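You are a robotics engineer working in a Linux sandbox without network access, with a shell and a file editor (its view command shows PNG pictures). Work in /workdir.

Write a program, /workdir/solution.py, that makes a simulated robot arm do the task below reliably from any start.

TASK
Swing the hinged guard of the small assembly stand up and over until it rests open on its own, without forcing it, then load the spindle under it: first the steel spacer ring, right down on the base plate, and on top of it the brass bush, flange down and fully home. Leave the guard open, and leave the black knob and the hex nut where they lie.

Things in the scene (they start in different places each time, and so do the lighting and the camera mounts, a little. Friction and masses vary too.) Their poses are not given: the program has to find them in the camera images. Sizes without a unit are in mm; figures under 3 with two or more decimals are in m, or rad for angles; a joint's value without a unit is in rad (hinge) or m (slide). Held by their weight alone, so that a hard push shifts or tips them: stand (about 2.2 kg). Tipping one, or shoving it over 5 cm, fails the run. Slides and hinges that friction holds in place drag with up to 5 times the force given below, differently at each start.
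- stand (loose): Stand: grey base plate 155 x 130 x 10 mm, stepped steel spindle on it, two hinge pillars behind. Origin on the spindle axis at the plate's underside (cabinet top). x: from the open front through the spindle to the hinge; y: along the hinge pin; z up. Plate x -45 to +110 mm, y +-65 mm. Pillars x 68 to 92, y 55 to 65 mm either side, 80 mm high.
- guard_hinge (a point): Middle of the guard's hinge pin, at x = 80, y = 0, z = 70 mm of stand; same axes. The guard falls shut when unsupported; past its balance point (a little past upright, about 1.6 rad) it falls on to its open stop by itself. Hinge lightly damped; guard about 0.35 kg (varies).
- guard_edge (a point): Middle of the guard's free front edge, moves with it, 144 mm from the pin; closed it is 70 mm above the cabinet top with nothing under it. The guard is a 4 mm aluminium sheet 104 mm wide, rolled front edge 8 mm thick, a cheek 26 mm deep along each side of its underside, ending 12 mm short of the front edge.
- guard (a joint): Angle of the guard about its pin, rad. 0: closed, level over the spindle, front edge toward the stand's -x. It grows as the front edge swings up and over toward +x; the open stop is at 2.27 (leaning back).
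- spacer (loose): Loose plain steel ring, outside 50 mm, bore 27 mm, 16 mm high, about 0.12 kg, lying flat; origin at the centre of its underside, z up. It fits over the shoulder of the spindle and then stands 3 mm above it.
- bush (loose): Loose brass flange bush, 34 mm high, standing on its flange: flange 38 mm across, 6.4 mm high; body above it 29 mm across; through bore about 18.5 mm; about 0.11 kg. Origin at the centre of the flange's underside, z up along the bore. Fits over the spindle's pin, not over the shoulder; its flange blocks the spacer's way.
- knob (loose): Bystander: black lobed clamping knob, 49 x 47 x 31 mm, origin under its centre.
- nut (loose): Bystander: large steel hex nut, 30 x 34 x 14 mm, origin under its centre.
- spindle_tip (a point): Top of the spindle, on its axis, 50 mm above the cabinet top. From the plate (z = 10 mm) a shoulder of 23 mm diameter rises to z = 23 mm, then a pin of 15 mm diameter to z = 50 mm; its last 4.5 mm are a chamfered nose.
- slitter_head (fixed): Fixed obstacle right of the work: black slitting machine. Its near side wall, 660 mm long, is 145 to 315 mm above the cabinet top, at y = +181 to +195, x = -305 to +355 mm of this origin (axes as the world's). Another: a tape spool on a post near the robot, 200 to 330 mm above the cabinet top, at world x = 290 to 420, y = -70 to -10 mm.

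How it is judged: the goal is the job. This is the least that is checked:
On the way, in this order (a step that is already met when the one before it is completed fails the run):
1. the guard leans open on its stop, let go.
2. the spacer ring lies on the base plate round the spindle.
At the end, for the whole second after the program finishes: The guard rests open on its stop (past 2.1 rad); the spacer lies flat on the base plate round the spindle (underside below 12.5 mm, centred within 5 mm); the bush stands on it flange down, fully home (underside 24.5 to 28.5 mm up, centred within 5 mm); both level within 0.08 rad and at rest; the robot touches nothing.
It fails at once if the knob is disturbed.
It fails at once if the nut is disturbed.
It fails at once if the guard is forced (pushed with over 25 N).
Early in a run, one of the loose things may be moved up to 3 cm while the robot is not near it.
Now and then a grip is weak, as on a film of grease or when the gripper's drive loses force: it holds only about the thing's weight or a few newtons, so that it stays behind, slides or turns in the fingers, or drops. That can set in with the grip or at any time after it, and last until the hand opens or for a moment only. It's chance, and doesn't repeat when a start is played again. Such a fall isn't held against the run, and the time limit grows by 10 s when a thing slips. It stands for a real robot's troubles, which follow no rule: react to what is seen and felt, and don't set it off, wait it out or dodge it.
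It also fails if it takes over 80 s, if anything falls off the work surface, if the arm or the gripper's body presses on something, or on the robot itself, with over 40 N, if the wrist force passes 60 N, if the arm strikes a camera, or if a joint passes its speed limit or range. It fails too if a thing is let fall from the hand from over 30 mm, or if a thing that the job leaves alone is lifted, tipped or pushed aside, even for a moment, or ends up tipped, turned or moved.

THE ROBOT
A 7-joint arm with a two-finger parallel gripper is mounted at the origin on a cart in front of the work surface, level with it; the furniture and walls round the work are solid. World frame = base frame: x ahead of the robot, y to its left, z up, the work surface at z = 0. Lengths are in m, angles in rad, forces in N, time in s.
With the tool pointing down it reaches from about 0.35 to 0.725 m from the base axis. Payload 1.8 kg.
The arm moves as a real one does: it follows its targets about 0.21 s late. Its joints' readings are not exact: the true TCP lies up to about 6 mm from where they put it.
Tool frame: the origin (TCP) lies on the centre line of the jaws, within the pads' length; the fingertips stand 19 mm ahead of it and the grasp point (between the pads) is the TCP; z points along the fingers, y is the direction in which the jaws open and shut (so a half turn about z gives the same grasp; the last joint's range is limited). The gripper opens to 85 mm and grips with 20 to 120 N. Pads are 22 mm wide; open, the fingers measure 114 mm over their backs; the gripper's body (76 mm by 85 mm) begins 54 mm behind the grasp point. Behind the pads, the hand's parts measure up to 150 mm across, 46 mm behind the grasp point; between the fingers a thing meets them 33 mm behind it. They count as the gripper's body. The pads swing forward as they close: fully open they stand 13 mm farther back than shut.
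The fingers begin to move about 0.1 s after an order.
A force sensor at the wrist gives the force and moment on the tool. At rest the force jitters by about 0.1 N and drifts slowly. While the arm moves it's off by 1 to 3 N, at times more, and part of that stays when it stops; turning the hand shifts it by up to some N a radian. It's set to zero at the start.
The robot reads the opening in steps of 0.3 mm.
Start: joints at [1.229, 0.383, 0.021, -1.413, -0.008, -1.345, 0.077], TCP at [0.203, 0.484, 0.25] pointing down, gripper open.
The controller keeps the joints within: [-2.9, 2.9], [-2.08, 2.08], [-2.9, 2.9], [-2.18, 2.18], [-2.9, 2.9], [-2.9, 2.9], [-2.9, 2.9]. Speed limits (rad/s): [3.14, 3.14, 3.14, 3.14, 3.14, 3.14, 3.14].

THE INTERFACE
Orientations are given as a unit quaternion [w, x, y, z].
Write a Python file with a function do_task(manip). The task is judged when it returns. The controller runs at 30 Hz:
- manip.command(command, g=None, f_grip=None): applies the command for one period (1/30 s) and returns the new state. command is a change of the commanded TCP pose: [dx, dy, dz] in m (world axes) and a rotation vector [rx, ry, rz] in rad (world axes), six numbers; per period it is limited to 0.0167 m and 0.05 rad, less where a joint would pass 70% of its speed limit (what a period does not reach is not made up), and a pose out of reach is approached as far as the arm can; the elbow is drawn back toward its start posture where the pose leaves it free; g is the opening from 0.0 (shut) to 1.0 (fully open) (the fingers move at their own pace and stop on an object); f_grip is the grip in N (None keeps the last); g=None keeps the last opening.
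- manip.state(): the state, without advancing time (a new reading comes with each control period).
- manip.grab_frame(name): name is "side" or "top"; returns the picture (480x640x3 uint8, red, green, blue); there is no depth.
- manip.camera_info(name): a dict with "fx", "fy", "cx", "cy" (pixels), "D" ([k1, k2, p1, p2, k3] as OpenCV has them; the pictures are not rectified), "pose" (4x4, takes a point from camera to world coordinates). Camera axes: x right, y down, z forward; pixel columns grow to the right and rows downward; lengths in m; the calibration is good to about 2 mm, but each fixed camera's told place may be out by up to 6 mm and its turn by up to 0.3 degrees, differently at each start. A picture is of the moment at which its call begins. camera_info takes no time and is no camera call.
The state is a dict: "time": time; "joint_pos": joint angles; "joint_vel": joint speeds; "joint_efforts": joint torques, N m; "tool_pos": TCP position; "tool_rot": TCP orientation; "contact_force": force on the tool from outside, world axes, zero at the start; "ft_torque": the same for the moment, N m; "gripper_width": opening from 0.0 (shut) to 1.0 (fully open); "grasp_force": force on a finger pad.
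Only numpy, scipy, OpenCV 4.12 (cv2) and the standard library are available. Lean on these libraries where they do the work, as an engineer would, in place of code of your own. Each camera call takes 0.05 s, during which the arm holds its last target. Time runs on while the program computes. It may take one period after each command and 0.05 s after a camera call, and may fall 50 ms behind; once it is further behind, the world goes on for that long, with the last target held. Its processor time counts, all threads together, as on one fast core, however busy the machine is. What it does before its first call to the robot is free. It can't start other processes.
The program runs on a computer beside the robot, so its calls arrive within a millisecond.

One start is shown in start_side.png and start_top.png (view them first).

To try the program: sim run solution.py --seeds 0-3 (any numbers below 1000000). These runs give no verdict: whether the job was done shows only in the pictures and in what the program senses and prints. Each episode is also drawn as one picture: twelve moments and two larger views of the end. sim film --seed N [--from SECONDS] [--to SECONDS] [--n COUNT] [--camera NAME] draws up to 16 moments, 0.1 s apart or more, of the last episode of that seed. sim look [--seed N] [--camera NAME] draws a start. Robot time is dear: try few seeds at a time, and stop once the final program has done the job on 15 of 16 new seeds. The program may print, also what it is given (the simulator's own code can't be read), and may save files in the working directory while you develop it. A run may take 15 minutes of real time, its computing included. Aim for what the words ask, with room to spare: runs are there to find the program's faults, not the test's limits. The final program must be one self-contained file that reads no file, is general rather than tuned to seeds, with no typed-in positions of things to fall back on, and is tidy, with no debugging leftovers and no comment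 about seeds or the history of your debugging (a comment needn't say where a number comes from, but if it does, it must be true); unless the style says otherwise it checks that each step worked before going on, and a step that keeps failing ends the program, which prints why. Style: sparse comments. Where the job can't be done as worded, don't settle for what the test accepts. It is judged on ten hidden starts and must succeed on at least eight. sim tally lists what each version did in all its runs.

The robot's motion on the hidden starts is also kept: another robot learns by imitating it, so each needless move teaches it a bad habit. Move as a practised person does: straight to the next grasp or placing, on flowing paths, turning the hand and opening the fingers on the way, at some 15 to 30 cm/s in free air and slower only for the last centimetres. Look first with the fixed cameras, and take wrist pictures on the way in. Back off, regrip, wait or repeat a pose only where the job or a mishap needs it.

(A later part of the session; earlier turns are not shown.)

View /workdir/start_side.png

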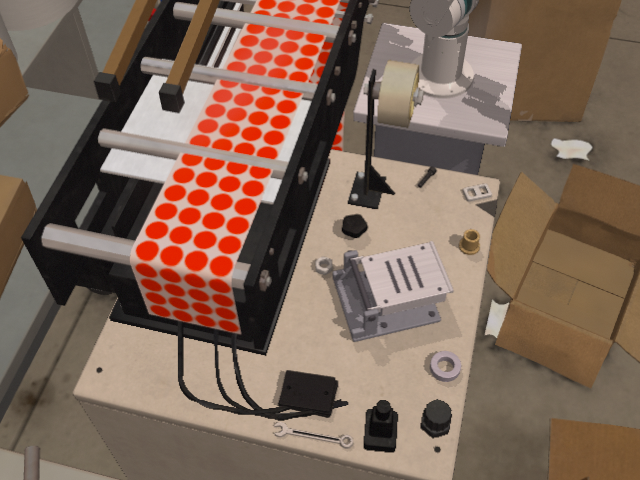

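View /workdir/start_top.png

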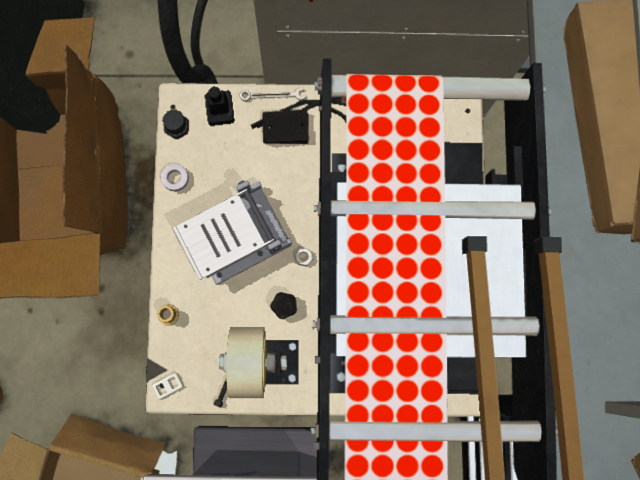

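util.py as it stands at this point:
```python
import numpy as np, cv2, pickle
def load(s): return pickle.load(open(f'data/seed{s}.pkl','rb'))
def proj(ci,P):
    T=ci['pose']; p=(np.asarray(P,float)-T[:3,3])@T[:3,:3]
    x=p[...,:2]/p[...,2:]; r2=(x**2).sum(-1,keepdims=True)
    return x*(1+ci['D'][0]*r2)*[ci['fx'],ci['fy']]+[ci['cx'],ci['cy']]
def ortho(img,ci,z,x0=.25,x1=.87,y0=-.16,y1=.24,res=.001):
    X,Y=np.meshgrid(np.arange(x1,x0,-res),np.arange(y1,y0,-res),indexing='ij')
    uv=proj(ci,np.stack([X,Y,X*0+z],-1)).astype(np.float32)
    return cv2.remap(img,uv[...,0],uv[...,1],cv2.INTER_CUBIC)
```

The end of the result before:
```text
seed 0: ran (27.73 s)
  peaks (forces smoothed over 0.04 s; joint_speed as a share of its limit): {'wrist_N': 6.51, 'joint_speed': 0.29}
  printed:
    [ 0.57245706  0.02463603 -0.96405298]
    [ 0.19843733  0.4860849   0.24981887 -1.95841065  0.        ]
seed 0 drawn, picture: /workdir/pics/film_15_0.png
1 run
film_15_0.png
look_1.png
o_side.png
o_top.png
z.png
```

View /workdir/pics/film_15_0.png

```bash
cd /workdir; cat > show.py <<'E'
from util import *
import sys
ci,fr,log,S=pickle.load(open(sys.argv[1],'rb'))
for n in ci:
    T=[]
    for tag,st,im in fr[1:]:
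        u,v=proj(ci[n],st['tool_pos']); k=3.5
        M=np.array([[k,0,245-k*u],[0,k,245-k*v]]); o=cv2.warpAffine(im[n],M,(490,490),flags=cv2.INTER_CUBIC)[...,::-1].copy()
        cv2.circle(o,(245,245),3,(0,0,255),-1); cv2.putText(o,tag,(5,20),0,.7,(0,255,0),2); T.append(o)
    T+=[T[0]*0]*(-len(T)%4)
    cv2.imwrite(f'pics/v_{n}.png',np.vstack([np.hstack(T[i:i+4]) for i in range(0,len(T),4)]))
np.set_printoptions(precision=3,suppress=True,linewidth=200)
for l in log[::6]: print('%.2f'%l['time'],l['cmd'],((l['tool_pos']-l['cmd'][:3])*1000).round(1),l['contact_force'].round(1),l['ft_torque'].round(2),'%.1f %.0f'%(l['gripper_width']*85,l['grasp_force']))
E
python3 show.py data/p0.pkl
```

View /workdir/pics/v_side.png

View /workdir/pics/v_top.png

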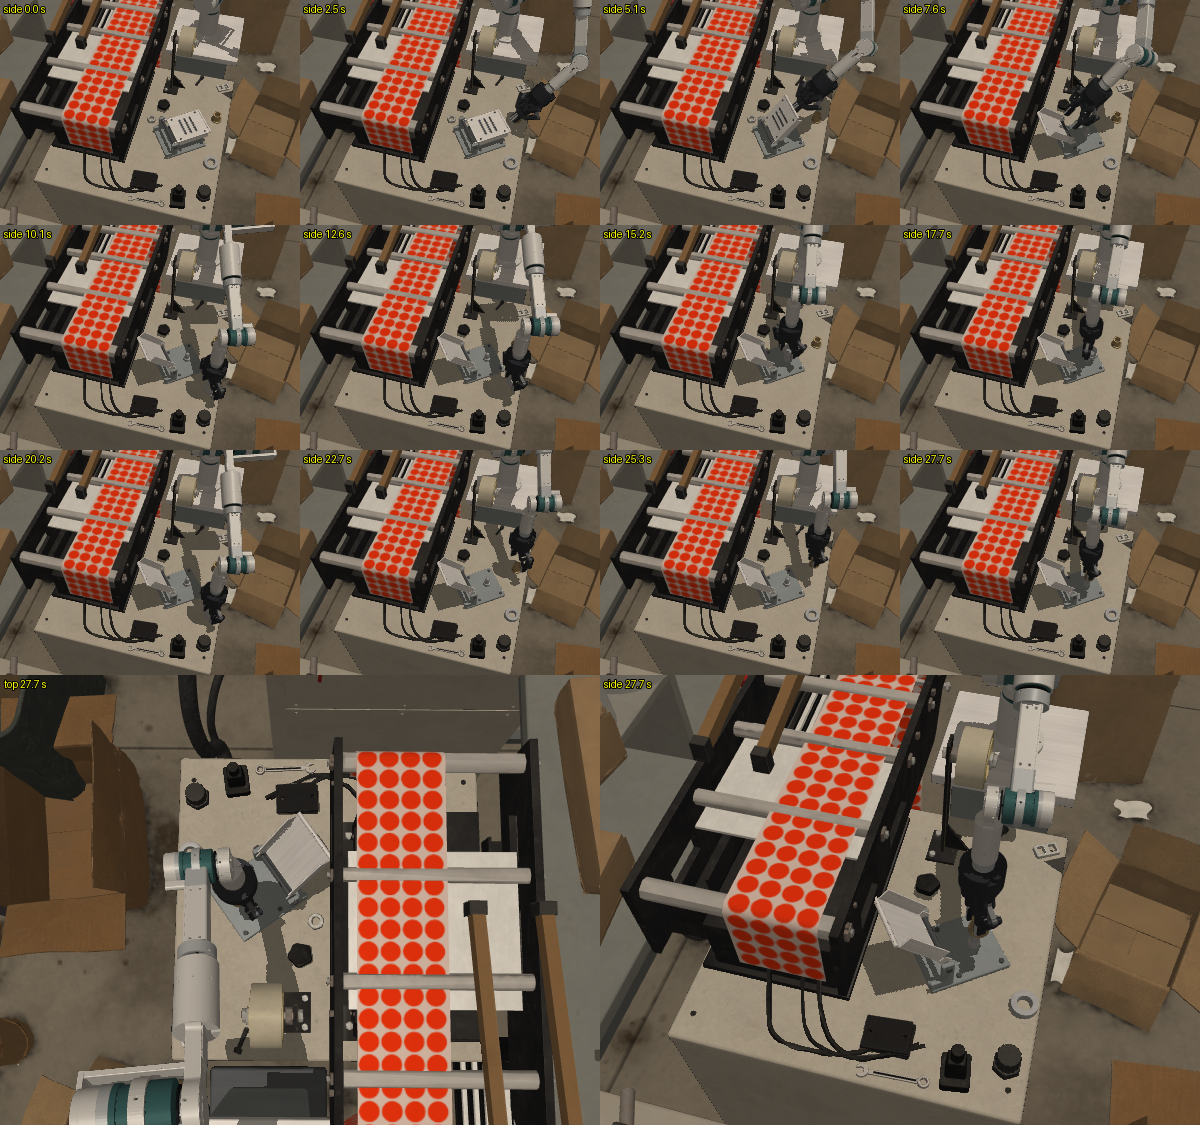

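```text
0.13 [ 0.199  0.486  0.25  -1.958  0.   ] [-0.1  0.2  0.1] [-0.1 -0.2  0.1] [-0.01 -0.   -0.  ] 85.1 0
0.33 [ 0.216  0.466  0.242 -1.902  0.045] [-15.6  19.8   8.5] [-0.6  0.4  0.4] [0.01 0.02 0.  ] 68.3 0
0.53 [ 0.25   0.425  0.225 -1.79   0.133] [-29.1  40.2  19.8] [-0.7  1.3 -2.3] [ 0.05  0.02 -0.  ] 38.7 0
0.73 [ 0.284  0.385  0.209 -1.677  0.222] [-30.6  43.9  20.7] [-2.1 -1.  -0.3] [ 0.09 -0.    0.  ] 7.2 0
0.93 [ 0.318  0.344  0.193 -1.564  0.311] [-30.5  44.7  20.3] [-1.1 -0.5 -2.4] [0.13 0.02 0.  ] 0.0 0
1.13 [ 0.352  0.304  0.176 -1.452  0.4  ] [-30.4  44.2  19.7] [-0.3  0.9 -1.1] [ 0.21  0.04 -0.01] 0.0 0
1.33 [ 0.387  0.263  0.16  -1.339  0.489] [-29.8  43.7  19. ] [-3.1  0.2 -1.6] [ 0.25  0.07 -0.01] 0.0 0
1.53 [ 0.421  0.223  0.144 -1.227  0.578] [-30.   43.6  18.2] [-2.5  0.7 -2. ] [ 0.3   0.14 -0.02] 0.0 0
1.73 [ 0.455  0.182  0.127 -1.114  0.667] [-29.7  43.4  17.7] [-0.4  0.5 -1.4] [ 0.34  0.18 -0.03] 0.0 0
1.93 [ 0.489  0.142  0.111 -1.004  0.754] [-28.5  42.5  17.6] [-0.1 -0.8 -0.9] [ 0.37  0.25 -0.03] 0.0 0
2.13 [ 0.507  0.118  0.09  -0.964  0.785] [-14.2  27.3  21.7] [-2.2 -1.5 -0.8] [ 0.37  0.28 -0.04] 0.0 0
2.33 [ 0.516  0.105  0.07  -0.964  0.785] [-4.6 16.8 21.4] [-1.3 -0.  -1.7] [ 0.38  0.33 -0.05] 0.0 0
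2.53 [ 0.518  0.104  0.068 -0.964  0.785] [3.2 5.  7.2] [-3.3 -1.8 -1.7] [ 0.38  0.34 -0.05] 0.0 0
2.73 [ 0.518  0.104  0.068 -0.964  0.785] [4.6 0.  1.7] [-1.7 -1.1 -2.6] [ 0.39  0.34 -0.05] 0.0 0
3.03 [ 0.519  0.102  0.066 -0.964  0.785] [ 3.7 -0.7  2.1] [-1.7 -1.6 -1.8] [ 0.4   0.33 -0.04] 0.0 0
3.23 [ 0.527  0.091  0.056 -0.964  0.785] [-2.6 10.6  9.7] [-1.7 -1.9 -2. ] [ 0.38  0.34 -0.05] 0.0 0
3.43 [ 0.534  0.08   0.049 -0.964  0.785] [-2.6 10.1  7.1] [-2.1 -1.4 -1.1] [ 0.39  0.35 -0.05] 0.0 0
3.63 [ 0.535  0.079  0.058 -0.964  0.785] [ 0.8  2.2 -8. ] [-2.5 -1.2 -5.1] [ 0.69  0.55 -0.05] 0.0 1
3.83 [ 0.535  0.078  0.076 -0.964  0.785] [  0.4   2.4 -21.6] [-4.3  3.6 -4.4] [1.23 0.84 0.04] 0.0 3
4.03 [ 0.537  0.076  0.101 -0.964  0.785] [  1.    0.3 -25. ] [-5.1  3.  -3.2] [1.06 0.75 0.01] 0.0 2
4.23 [ 0.54   0.071  0.121 -0.964  0.785] [  1.3   0.4 -20.2] [-1.6 -1.3 -3.9] [0.76 0.49 0.07] 0.0 1
4.43 [ 0.546  0.063  0.141 -0.964  0.785] [ -1.3   2.8 -19.1] [-2.3 -1.1 -4.7] [ 0.69  0.52 -0.01] 0.0 1
4.63 [ 0.553  0.052  0.158 -0.964  0.785] [ -3.5   6.5 -17.6] [-1.6 -1.4 -5. ] [ 0.66  0.6  -0.11] -0.0 1
4.93 [ 0.562  0.039  0.173 -0.964  0.785] [ -2.8   6.6 -11.9] [-1.1 -0.5 -4.7] [ 0.72  0.53 -0.03] 0.0 1
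5.13 [ 0.572  0.025  0.185 -0.964  0.785] [ -6.7  13.4 -12.7] [-4.2 -2.  -6. ] [ 0.67  0.69 -0.19] -0.0 1
5.33 [ 0.584  0.008  0.193 -0.964  0.785] [-7.5 16.3 -9.5] [-2.7 -1.2 -4.5] [ 0.7   0.66 -0.13] -0.0 1
5.53 [ 0.596 -0.009  0.198 -0.964  0.785] [-7.4 16.9 -5.6] [-2.1 -1.  -3. ] [ 0.68  0.56 -0.06] -0.0 1
5.73 [ 0.608 -0.027  0.199 -0.964  0.785] [-7.1 16.3  1.2] [-1.4 -1.3 -1.2] [ 0.59  0.47 -0.03] 0.0 0
5.93 [ 0.62  -0.044  0.197 -0.964  0.785] [-6.3 15.4  4.9] [-0.5 -0.2 -0.6] [0.46 0.3  0.03] 0.0 0
6.13 [ 0.624 -0.05   0.195 -0.964  0.785] [-0.6  3.6  2.8] [-2.4 -1.6 -1.8] [ 0.4   0.32 -0.03] 0.0 0
6.33 [ 0.624 -0.05   0.195 -0.964  0.785] [ 3.4 -3.5  1. ] [-2.1 -1.5 -1.6] [ 0.41  0.33 -0.04] 0.0 0
6.63 [ 0.624 -0.05   0.195 -0.964  0.785] [ 4.3 -3.   0.5] [-2.  -1.3 -1.7] [ 0.39  0.34 -0.05] 0.0 0
6.83 [ 0.624 -0.05   0.195 -0.964  0.785] [ 4.4 -2.2  0.4] [-2.1 -1.3 -1.7] [ 0.39  0.34 -0.06] 0.0 0
7.03 [ 0.624 -0.05   0.195 -0.964  0.785] [ 4.5 -1.8  0.5] [-1.9 -1.6 -1.8] [ 0.39  0.35 -0.06] 0.0 0
7.33 [ 0.627 -0.04   0.191 -0.964  0.742] [  1.9 -11.3   4.5] [-2.  -1.6 -2.1] [ 0.39  0.35 -0.07] 8.2 0
7.53 [ 0.638  0.002  0.173 -0.964  0.556] [ -5.3 -38.9  16.3] [-2.  -0.9 -1.7] [ 0.33  0.33 -0.07] 38.2 0
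7.73 [ 0.65   0.046  0.155 -0.964  0.36 ] [ -7.1 -45.7  18.9] [-2.8  0.3 -0.8] [ 0.28  0.26 -0.04] 67.3 0
7.93 [ 0.662  0.09   0.136 -0.964  0.164] [ -8.  -45.4  18.8] [-2.7  1.9  0.7] [ 0.18  0.21 -0.03] 72.2 0
8.13 [ 0.671  0.125  0.121 -0.964  0.011] [ -5.3 -36.4  14.4] [-3.  -1.2 -0.6] [ 0.09  0.14 -0.01] 72.2 0
8.33 [ 0.672  0.127  0.12  -0.964  0.   ] [  3.3 -10.7   2.7] [-2.1 -2.   0.2] [0.02 0.11 0.  ] 72.2 0
8.53 [ 0.672  0.127  0.12  -0.964  0.   ] [ 5.  -6.1  1.1] [-2.2 -0.4 -0.4] [-0.03  0.07 -0.01] 72.2 0
8.83 [ 0.672  0.127  0.113 -0.964  0.   ] [4.1 0.1 7.1] [-2.4 -0.4 -0.2] [-0.01  0.09 -0.01] 72.2 0
9.03 [ 0.672  0.127  0.085 -0.964  0.   ] [ 7.  -1.4 27.5] [-2.1 -2.   2.5] [-0.06  0.07 -0.  ] 72.2 0
9.23 [ 0.672  0.127  0.055 -0.964  0.   ] [ 4.9 -4.9 30. ] [-2.9 -0.4 -0.5] [-0.02  0.11  0.  ] 72.2 0
9.43 [ 0.672  0.127  0.032 -0.964  0.   ] [ 4.6 -3.  23.6] [-2.3  0.1  0.8] [-0.02  0.1  -0.  ] 72.2 0
9.63 [ 0.672  0.127  0.03  -0.964  0.   ] [ 3.8 -0.   5.3] [-1.6 -1.  -0.2] [-0.02  0.1   0.  ] 72.2 0
9.83 [ 0.672  0.127  0.03  -0.964  0.   ] [4.2 0.  1.4] [-2.3 -0.7  0.2] [-0.03  0.08 -0.  ] 72.2 0
10.13 [ 0.672  0.127  0.028 -0.964  0.   ] [ 4.6 -2.9  2.6] [-2.2 -0.6 -0.3] [-0.02  0.09 -0.  ] 72.2 0
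10.33 [ 0.672  0.127  0.019 -0.964  0.   ] [ 5.  -3.2  8.2] [-2.  -0.9 -0.2] [-0.02  0.09 -0.  ] 72.2 0
10.53 [ 0.672  0.127  0.016 -0.964  0.   ] [ 4.4 -2.2  4. ] [-2.2 -0.8  0.1] [-0.02  0.1  -0.  ] 72.2 0
10.73 [ 0.672  0.127  0.016 -0.964  0.   ] [ 4.4 -1.9  1. ] [-2.3 -0.9 -0.1] [-0.02  0.1  -0.01] 72.2 0
10.93 [ 0.672  0.127  0.016 -0.964  0.   ] [ 4.3 -1.8  0.5] [-2.3 -0.8 -0. ] [-0.02  0.1  -0.01] 72.2 0
11.13 [ 0.672  0.127  0.016 -0.964  0.   ] [ 4.3 -2.4  0.5] [-2.8 -1.2  0.2] [-0.05  0.15  0.  ] 49.5 0
11.33 [ 0.672  0.127  0.016 -0.964  0.   ] [ 5.2 -2.4  0.9] [-2.2 -0.8  3.9] [-0.07  0.11 -0.  ] 46.9 41
11.53 [ 0.672  0.127  0.016 -0.964  0.   ] [ 5.2 -2.4  0.9] [-2.2 -0.6  5.7] [-0.03  0.12 -0.01] 46.9 42
11.83 [ 0.672  0.127  0.026 -0.964  0.   ] [ 5.2 -2.4 -9.4] [-1.1 -0.6  3.4] [-0.02 -0.07  0.  ] 46.9 41
12.03 [ 0.672  0.127  0.055 -0.964  0.   ] [ -1.   -2.5 -32.6] [-4.8 -2.  -2.8] [-0.07  0.26  0.  ] 46.9 41
12.23 [ 0.672  0.127  0.078 -0.964  0.   ] [  4.5  -2.6 -24.1] [-2.5 -0.5 -0.4] [-0.04  0.09 -0.  ] 46.9 41
12.43 [ 0.672  0.127  0.08  -0.964  0.   ] [ 4.6 -2.4 -4.6] [-2.7 -0.3 -0.4] [-0.03  0.08 -0.  ] 46.9 41
12.63 [ 0.672  0.127  0.08  -0.964  0.   ] [ 4.2 -2.2 -0.7] [-2.6 -0.5 -0.8] [-0.03  0.08 -0.  ] 46.9 41
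12.93 [ 0.667  0.122  0.08  -0.964  0.   ] [8.7 3.5 0.6] [-2.4 -0.7 -1.5] [-0.04  0.08  0.01] 46.9 41
13.13 [ 0.648  0.102  0.079 -0.964  0.   ] [22.5 21.8  2.8] [-2.3 -0.7 -0.6] [-0.04  0.08 -0.  ] 46.9 41
13.33 [ 0.627  0.081  0.078 -0.964  0.   ] [26.3 24.   3.2] [-1.9 -0.7 -1.1] [-0.04  0.09 -0.  ] 46.9 41
13.53 [ 0.607  0.06   0.077 -0.964  0.   ] [26.7 21.8  3.5] [-2.8  0.9 -2.2] [-0.03  0.09 -0.01] 46.9 41
13.73 [ 0.586  0.039  0.076 -0.964  0.   ] [26.1 20.9  3.6] [-3.  -0.3 -0.9] [-0.04  0.08 -0.  ] 46.9 41
13.93 [ 0.573  0.025  0.075 -0.964  0.   ] [19.4 13.7  3.4] [-3.6 -1.3 -1. ] [-0.05  0.11 -0.  ] 46.9 41
14.13 [ 0.572  0.025  0.075 -0.964  0.   ] [8.  1.4 2.1] [-2.7 -0.8 -1.3] [-0.05  0.11  0.  ] 46.9 41
14.33 [ 0.572  0.025  0.075 -0.964  0.   ] [ 5.1 -0.7  0.9] [-2.4 -0.6 -1. ] [-0.04  0.09  0.01] 46.9 41
14.63 [ 0.572  0.025  0.075 -0.894  0.   ] [ 4.5 -1.6  0.5] [-2.3 -0.9 -1.4] [-0.02  0.08 -0.  ] 46.9 41
14.83 [ 0.572  0.025  0.075 -0.697  0.   ] [ 4.3 -1.6  0.5] [-3.4 -0.7 -1.7] [-0.04  0.09 -0.  ] 46.9 41
15.03 [ 0.572  0.025  0.075 -0.497  0.   ] [ 4.6 -0.8  0.5] [-3.1 -1.6 -1.2] [-0.05  0.1  -0.  ] 46.9 41
15.23 [ 0.572  0.025  0.075 -0.308  0.   ] [ 4.8 -0.9  0.5] [-2.5 -1.4 -1.8] [-0.07  0.1  -0.01] 46.9 41
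15.43 [ 0.572  0.025  0.075 -0.264  0.   ] [ 4.8 -1.2  0.5] [-2.8 -2.2 -1.3] [-0.08  0.1  -0.01] 46.9 41
15.63 [ 0.572  0.025  0.075 -0.264  0.   ] [ 4.7 -2.2  0.5] [-2.7 -2.4 -1.2] [-0.08  0.1  -0.01] 46.9 41
15.93 [ 0.572  0.025  0.075 -0.275  0.   ] [ 4.2 -2.2  0.5] [-2.9 -2.  -1.1] [-0.07  0.1  -0.01] 46.9 41
16.13 [ 0.572  0.025  0.075 -0.427  0.   ] [ 3.1 -2.8  0.4] [-2.8 -2.2 -1.6] [-0.08  0.1  -0.01] 46.9 41
16.33 [ 0.572  0.025  0.075 -0.623  0.   ] [ 2.4 -3.2  1.9] [-2.5 -2.  -1.1] [-0.07  0.11 -0.01] 46.9 41
16.53 [ 0.572  0.025  0.075 -0.819  0.   ] [ 2.2 -2.9  2. ] [-3.3 -0.7 -0.6] [-0.06  0.1  -0.01] 46.9 41
16.73 [ 0.572  0.025  0.075 -1.015  0.   ] [ 2.2 -2.7  1.9] [-2.5  0.1 -0.9] [-0.04  0.09 -0.  ] 46.9 41
16.93 [ 0.572  0.025  0.075 -1.211  0.   ] [ 2.3 -2.6  1.9] [-1.4 -1.4 -1.5] [-0.03  0.09  0.  ] 46.9 41
17.13 [ 0.572  0.025  0.075 -1.407  0.   ] [ 2.6 -2.5  1.9] [-1.9  0.2  0.2] [-0.03  0.08  0.  ] 46.9 41
17.33 [ 0.572  0.025  0.075 -1.56   0.   ] [ 2.8 -2.4  1.9] [-1.3 -0.  -1.6] [-0.02  0.06  0.  ] 46.9 41
17.53 [ 0.572  0.025  0.075 -1.571  0.   ] [ 2.8 -1.7  1.8] [-0.8  0.5 -2.5] [-0.02  0.05  0.  ] 46.9 41
17.73 [ 0.572  0.025  0.075 -1.571  0.   ] [ 3.4 -0.8  1.6] [-1.4  0.3 -1.4] [-0.01  0.07  0.  ] 46.9 41
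18.03 [ 0.577  0.029  0.075 -1.543  0.   ] [-0.5 -5.7  0.5] [-1.3 -0.  -1. ] [-0.02  0.07 -0.  ] 46.9 41
18.23 [ 0.596  0.049  0.076 -1.424  0.   ] [-12.1 -23.4  -0.3] [-2.5 -2.4 -2. ] [-0.11  0.1   0.  ] 46.9 41
18.43 [ 0.617  0.071  0.077 -1.299  0.   ] [-15.2 -21.8  -0.8] [-2.6  0.2 -0.5] [-0.03  0.06  0.01] 46.9 41
18.63 [ 0.638  0.092  0.078 -1.173  0.   ] [-16.1 -20.   -1. ] [-2.3  1.1 -1.8] [-0.    0.08 -0.  ] 46.9 41
18.83 [ 0.658  0.113  0.079 -1.048  0.   ] [-16.  -21.5  -1. ] [-2.4  2.  -1. ] [-0.03  0.07  0.  ] 46.9 41
19.03 [ 0.672  0.127  0.074 -0.966  0.   ] [ -9.  -15.    4.4] [-2.9 -0.3 -0.7] [-0.02  0.07 -0.  ] 46.9 41
19.23 [ 0.672  0.127  0.059 -0.964  0.   ] [ 2.6 -2.8 13.5] [-2.9  0.2 -0.6] [ 0.01  0.04 -0.  ] 46.9 41
19.43 [ 0.672  0.127  0.043 -0.964  0.   ] [ 4.6 -2.3 16.8] [-2.8 -0.3 -1.1] [-0.03  0.09  0.  ] 46.9 41
19.63 [ 0.672  0.127  0.028 -0.964  0.   ] [ 5.5 -0.3 17. ] [-2.9  0.4 -1.1] [-0.02  0.1  -0.01] 46.9 41
19.83 [ 0.672  0.127  0.017 -0.964  0.   ] [ 4.4 -1.4 11.2] [-3.1 -1.1 -2. ] [-0.03  0.09 -0.  ] 46.9 41
20.03 [ 0.672  0.127  0.017 -0.964  0.   ] [ 4.4 -1.9  2.5] [-2.4 -0.7 -1.4] [-0.03  0.09 -0.01] 46.9 41
20.23 [ 0.672  0.127  0.017 -0.964  0.   ] [ 4.7 -2.1  1. ] [-2.4 -0.7 -1.3] [-0.03  0.08 -0.01] 46.9 41
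20.43 [ 0.672  0.127  0.017 -0.964  0.   ] [ 4.7 -2.2  1. ] [-2.1 -0.7  0.3] [-0.03  0.08  0.  ] 60.1 0
20.63 [ 0.672  0.127  0.017 -0.964  0.   ] [ 4.6 -2.   0.8] [-2.1 -0.7 -0.3] [-0.01  0.09 -0.  ] 72.2 0
20.83 [ 0.672  0.127  0.027 -0.964  0.   ] [ 4.5 -1.9 -9.6] [-2.4 -0.6  0.6] [-0.02  0.08 -0.01] 72.2 0
21.03 [ 0.672  0.127  0.056 -0.964  0.   ] [  0.6  -2.5 -31. ] [-3.8 -0.7 -1. ] [-0.03  0.13 -0.  ] 72.2 0
21.23 [ 0.672  0.127  0.085 -0.964  0.   ] [  4.1  -3.  -29.6] [-0.6 -1.2 -0.1] [-0.03  0.08 -0.  ] 72.2 0
21.43 [ 0.647  0.126  0.1   -0.964  0.   ] [ 28.1  -0.8 -15.3] [-2.7 -0.3  0. ] [-0.01  0.1  -0.01] 72.2 0
21.63 [ 0.598  0.124  0.1   -0.964  0.   ] [53.7 -3.1  0.5] [-1.2 -1.   0.3] [-0.08  0.03 -0.01] 72.2 0
21.83 [ 0.549  0.122  0.1   -0.964  0.   ] [57.4  0.7  3.2] [-0.2  0.2  0.5] [-0.02  0.09 -0.  ] 72.2 0
22.03 [ 0.5    0.12   0.1   -0.964  0.   ] [56.3  1.   3.8] [-3.6 -0.2  1.1] [-0.02  0.14 -0.  ] 72.2 0
22.23 [ 0.475  0.119  0.09  -0.964  0.   ] [34.2  0.6 12.8] [-4.  -1.7  1.5] [-0.05  0.15 -0.  ] 72.2 0
22.43 [ 0.475  0.119  0.071 -0.964  0.   ] [11.8  0.2 21.2] [-2.4 -0.1 -0.2] [-0.04  0.1  -0.  ] 72.2 0
22.63 [ 0.475  0.119  0.052 -0.964  0.   ] [ 6.7 -1.  22.2] [-3.6 -1.5  0.3] [-0.02  0.1  -0.01] 72.2 0
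22.83 [ 0.475  0.119  0.034 -0.964  0.   ] [ 5.2 -1.6 19.3] [-1.5  0.  -0.5] [-0.02  0.1   0.  ] 72.2 0
23.03 [ 0.475  0.119  0.03  -0.964  0.   ] [ 4.5 -1.8  6.6] [-3.  -0.4 -0.1] [-0.02  0.09  0.  ] 72.2 0
23.23 [ 0.475  0.119  0.03  -0.964  0.   ] [ 4.6 -1.9  1.5] [-2.6 -0.4  0.2] [-0.01  0.09  0.  ] 72.2 0
23.53 [ 0.475  0.119  0.03  -0.964  0.   ] [ 4.5 -1.9  0.6] [-2.5 -0.2 -0. ] [-0.02  0.09 -0.01] 72.2 0
23.73 [ 0.475  0.119  0.03  -0.964  0.   ] [ 4.3 -1.9  0.4] [-2.5 -0.7  0.1] [-0.03  0.1   0.  ] 44.3 0
23.93 [ 0.475  0.119  0.03  -0.964  0.   ] [ 4.9 -2.2  0.7] [-2.2 -0.7  2.5] [-0.03  0.08 -0.01] 27.1 42
24.13 [ 0.475  0.119  0.03  -0.964  0.   ] [ 4.9 -2.3  0.6] [-2.  -0.5  3.6] [-0.01  0.09 -0.  ] 27.1 42
24.43 [ 0.475  0.119  0.031 -0.964  0.   ] [ 4.9 -2.3  0.1] [-1.7 -0.7  5.6] [-0.02  0.1  -0.  ] 27.1 42
24.63 [ 0.475  0.119  0.05  -0.964  0.   ] [  3.5  -2.3 -19.3] [-1.4 -0.4 -1.2] [-0.04 -0.    0.  ] 27.1 41
24.83 [ 0.475  0.119  0.08  -0.964  0.   ] [  2.5  -2.9 -30.2] [-2.   0.  -2.1] [-0.04  0.07  0.  ] 27.1 41
25.03 [ 0.486  0.109  0.095 -0.964  0.   ] [ -6.4   7.6 -17.4] [-2.  -0.7 -2.1] [-0.03  0.08  0.  ] 27.1 41
25.23 [ 0.506  0.089  0.095 -0.964  0.   ] [-14.9  17.2  -1.5] [-1.6 -3.2  0.6] [-0.07  0.13 -0.  ] 27.1 41
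25.43 [ 0.527  0.068  0.095 -0.964  0.   ] [-15.9  17.5   1.3] [-3.  -0.4 -1.6] [-0.04  0.1  -0.  ] 27.1 41
25.63 [ 0.548  0.048  0.095 -0.964  0.   ] [-16.1  17.6   0.8] [-2.7 -1.1 -1.3] [-0.03  0.1  -0.01] 27.1 41
25.83 [ 0.568  0.029  0.095 -0.964  0.   ] [-15.1  16.9   0.5] [-2.  -1.  -0.4] [-0.03  0.09 -0.  ] 27.1 41
26.03 [ 0.572  0.025  0.095 -0.964  0.   ] [-1.   1.4  0.4] [-2.2 -1.6 -0.8] [-0.    0.08 -0.  ] 27.1 41
26.23 [ 0.572  0.025  0.095 -0.964  0.   ] [ 3.9 -1.1  0.3] [-2.5 -0.7 -1.2] [-0.01  0.1   0.  ] 27.1 41
```

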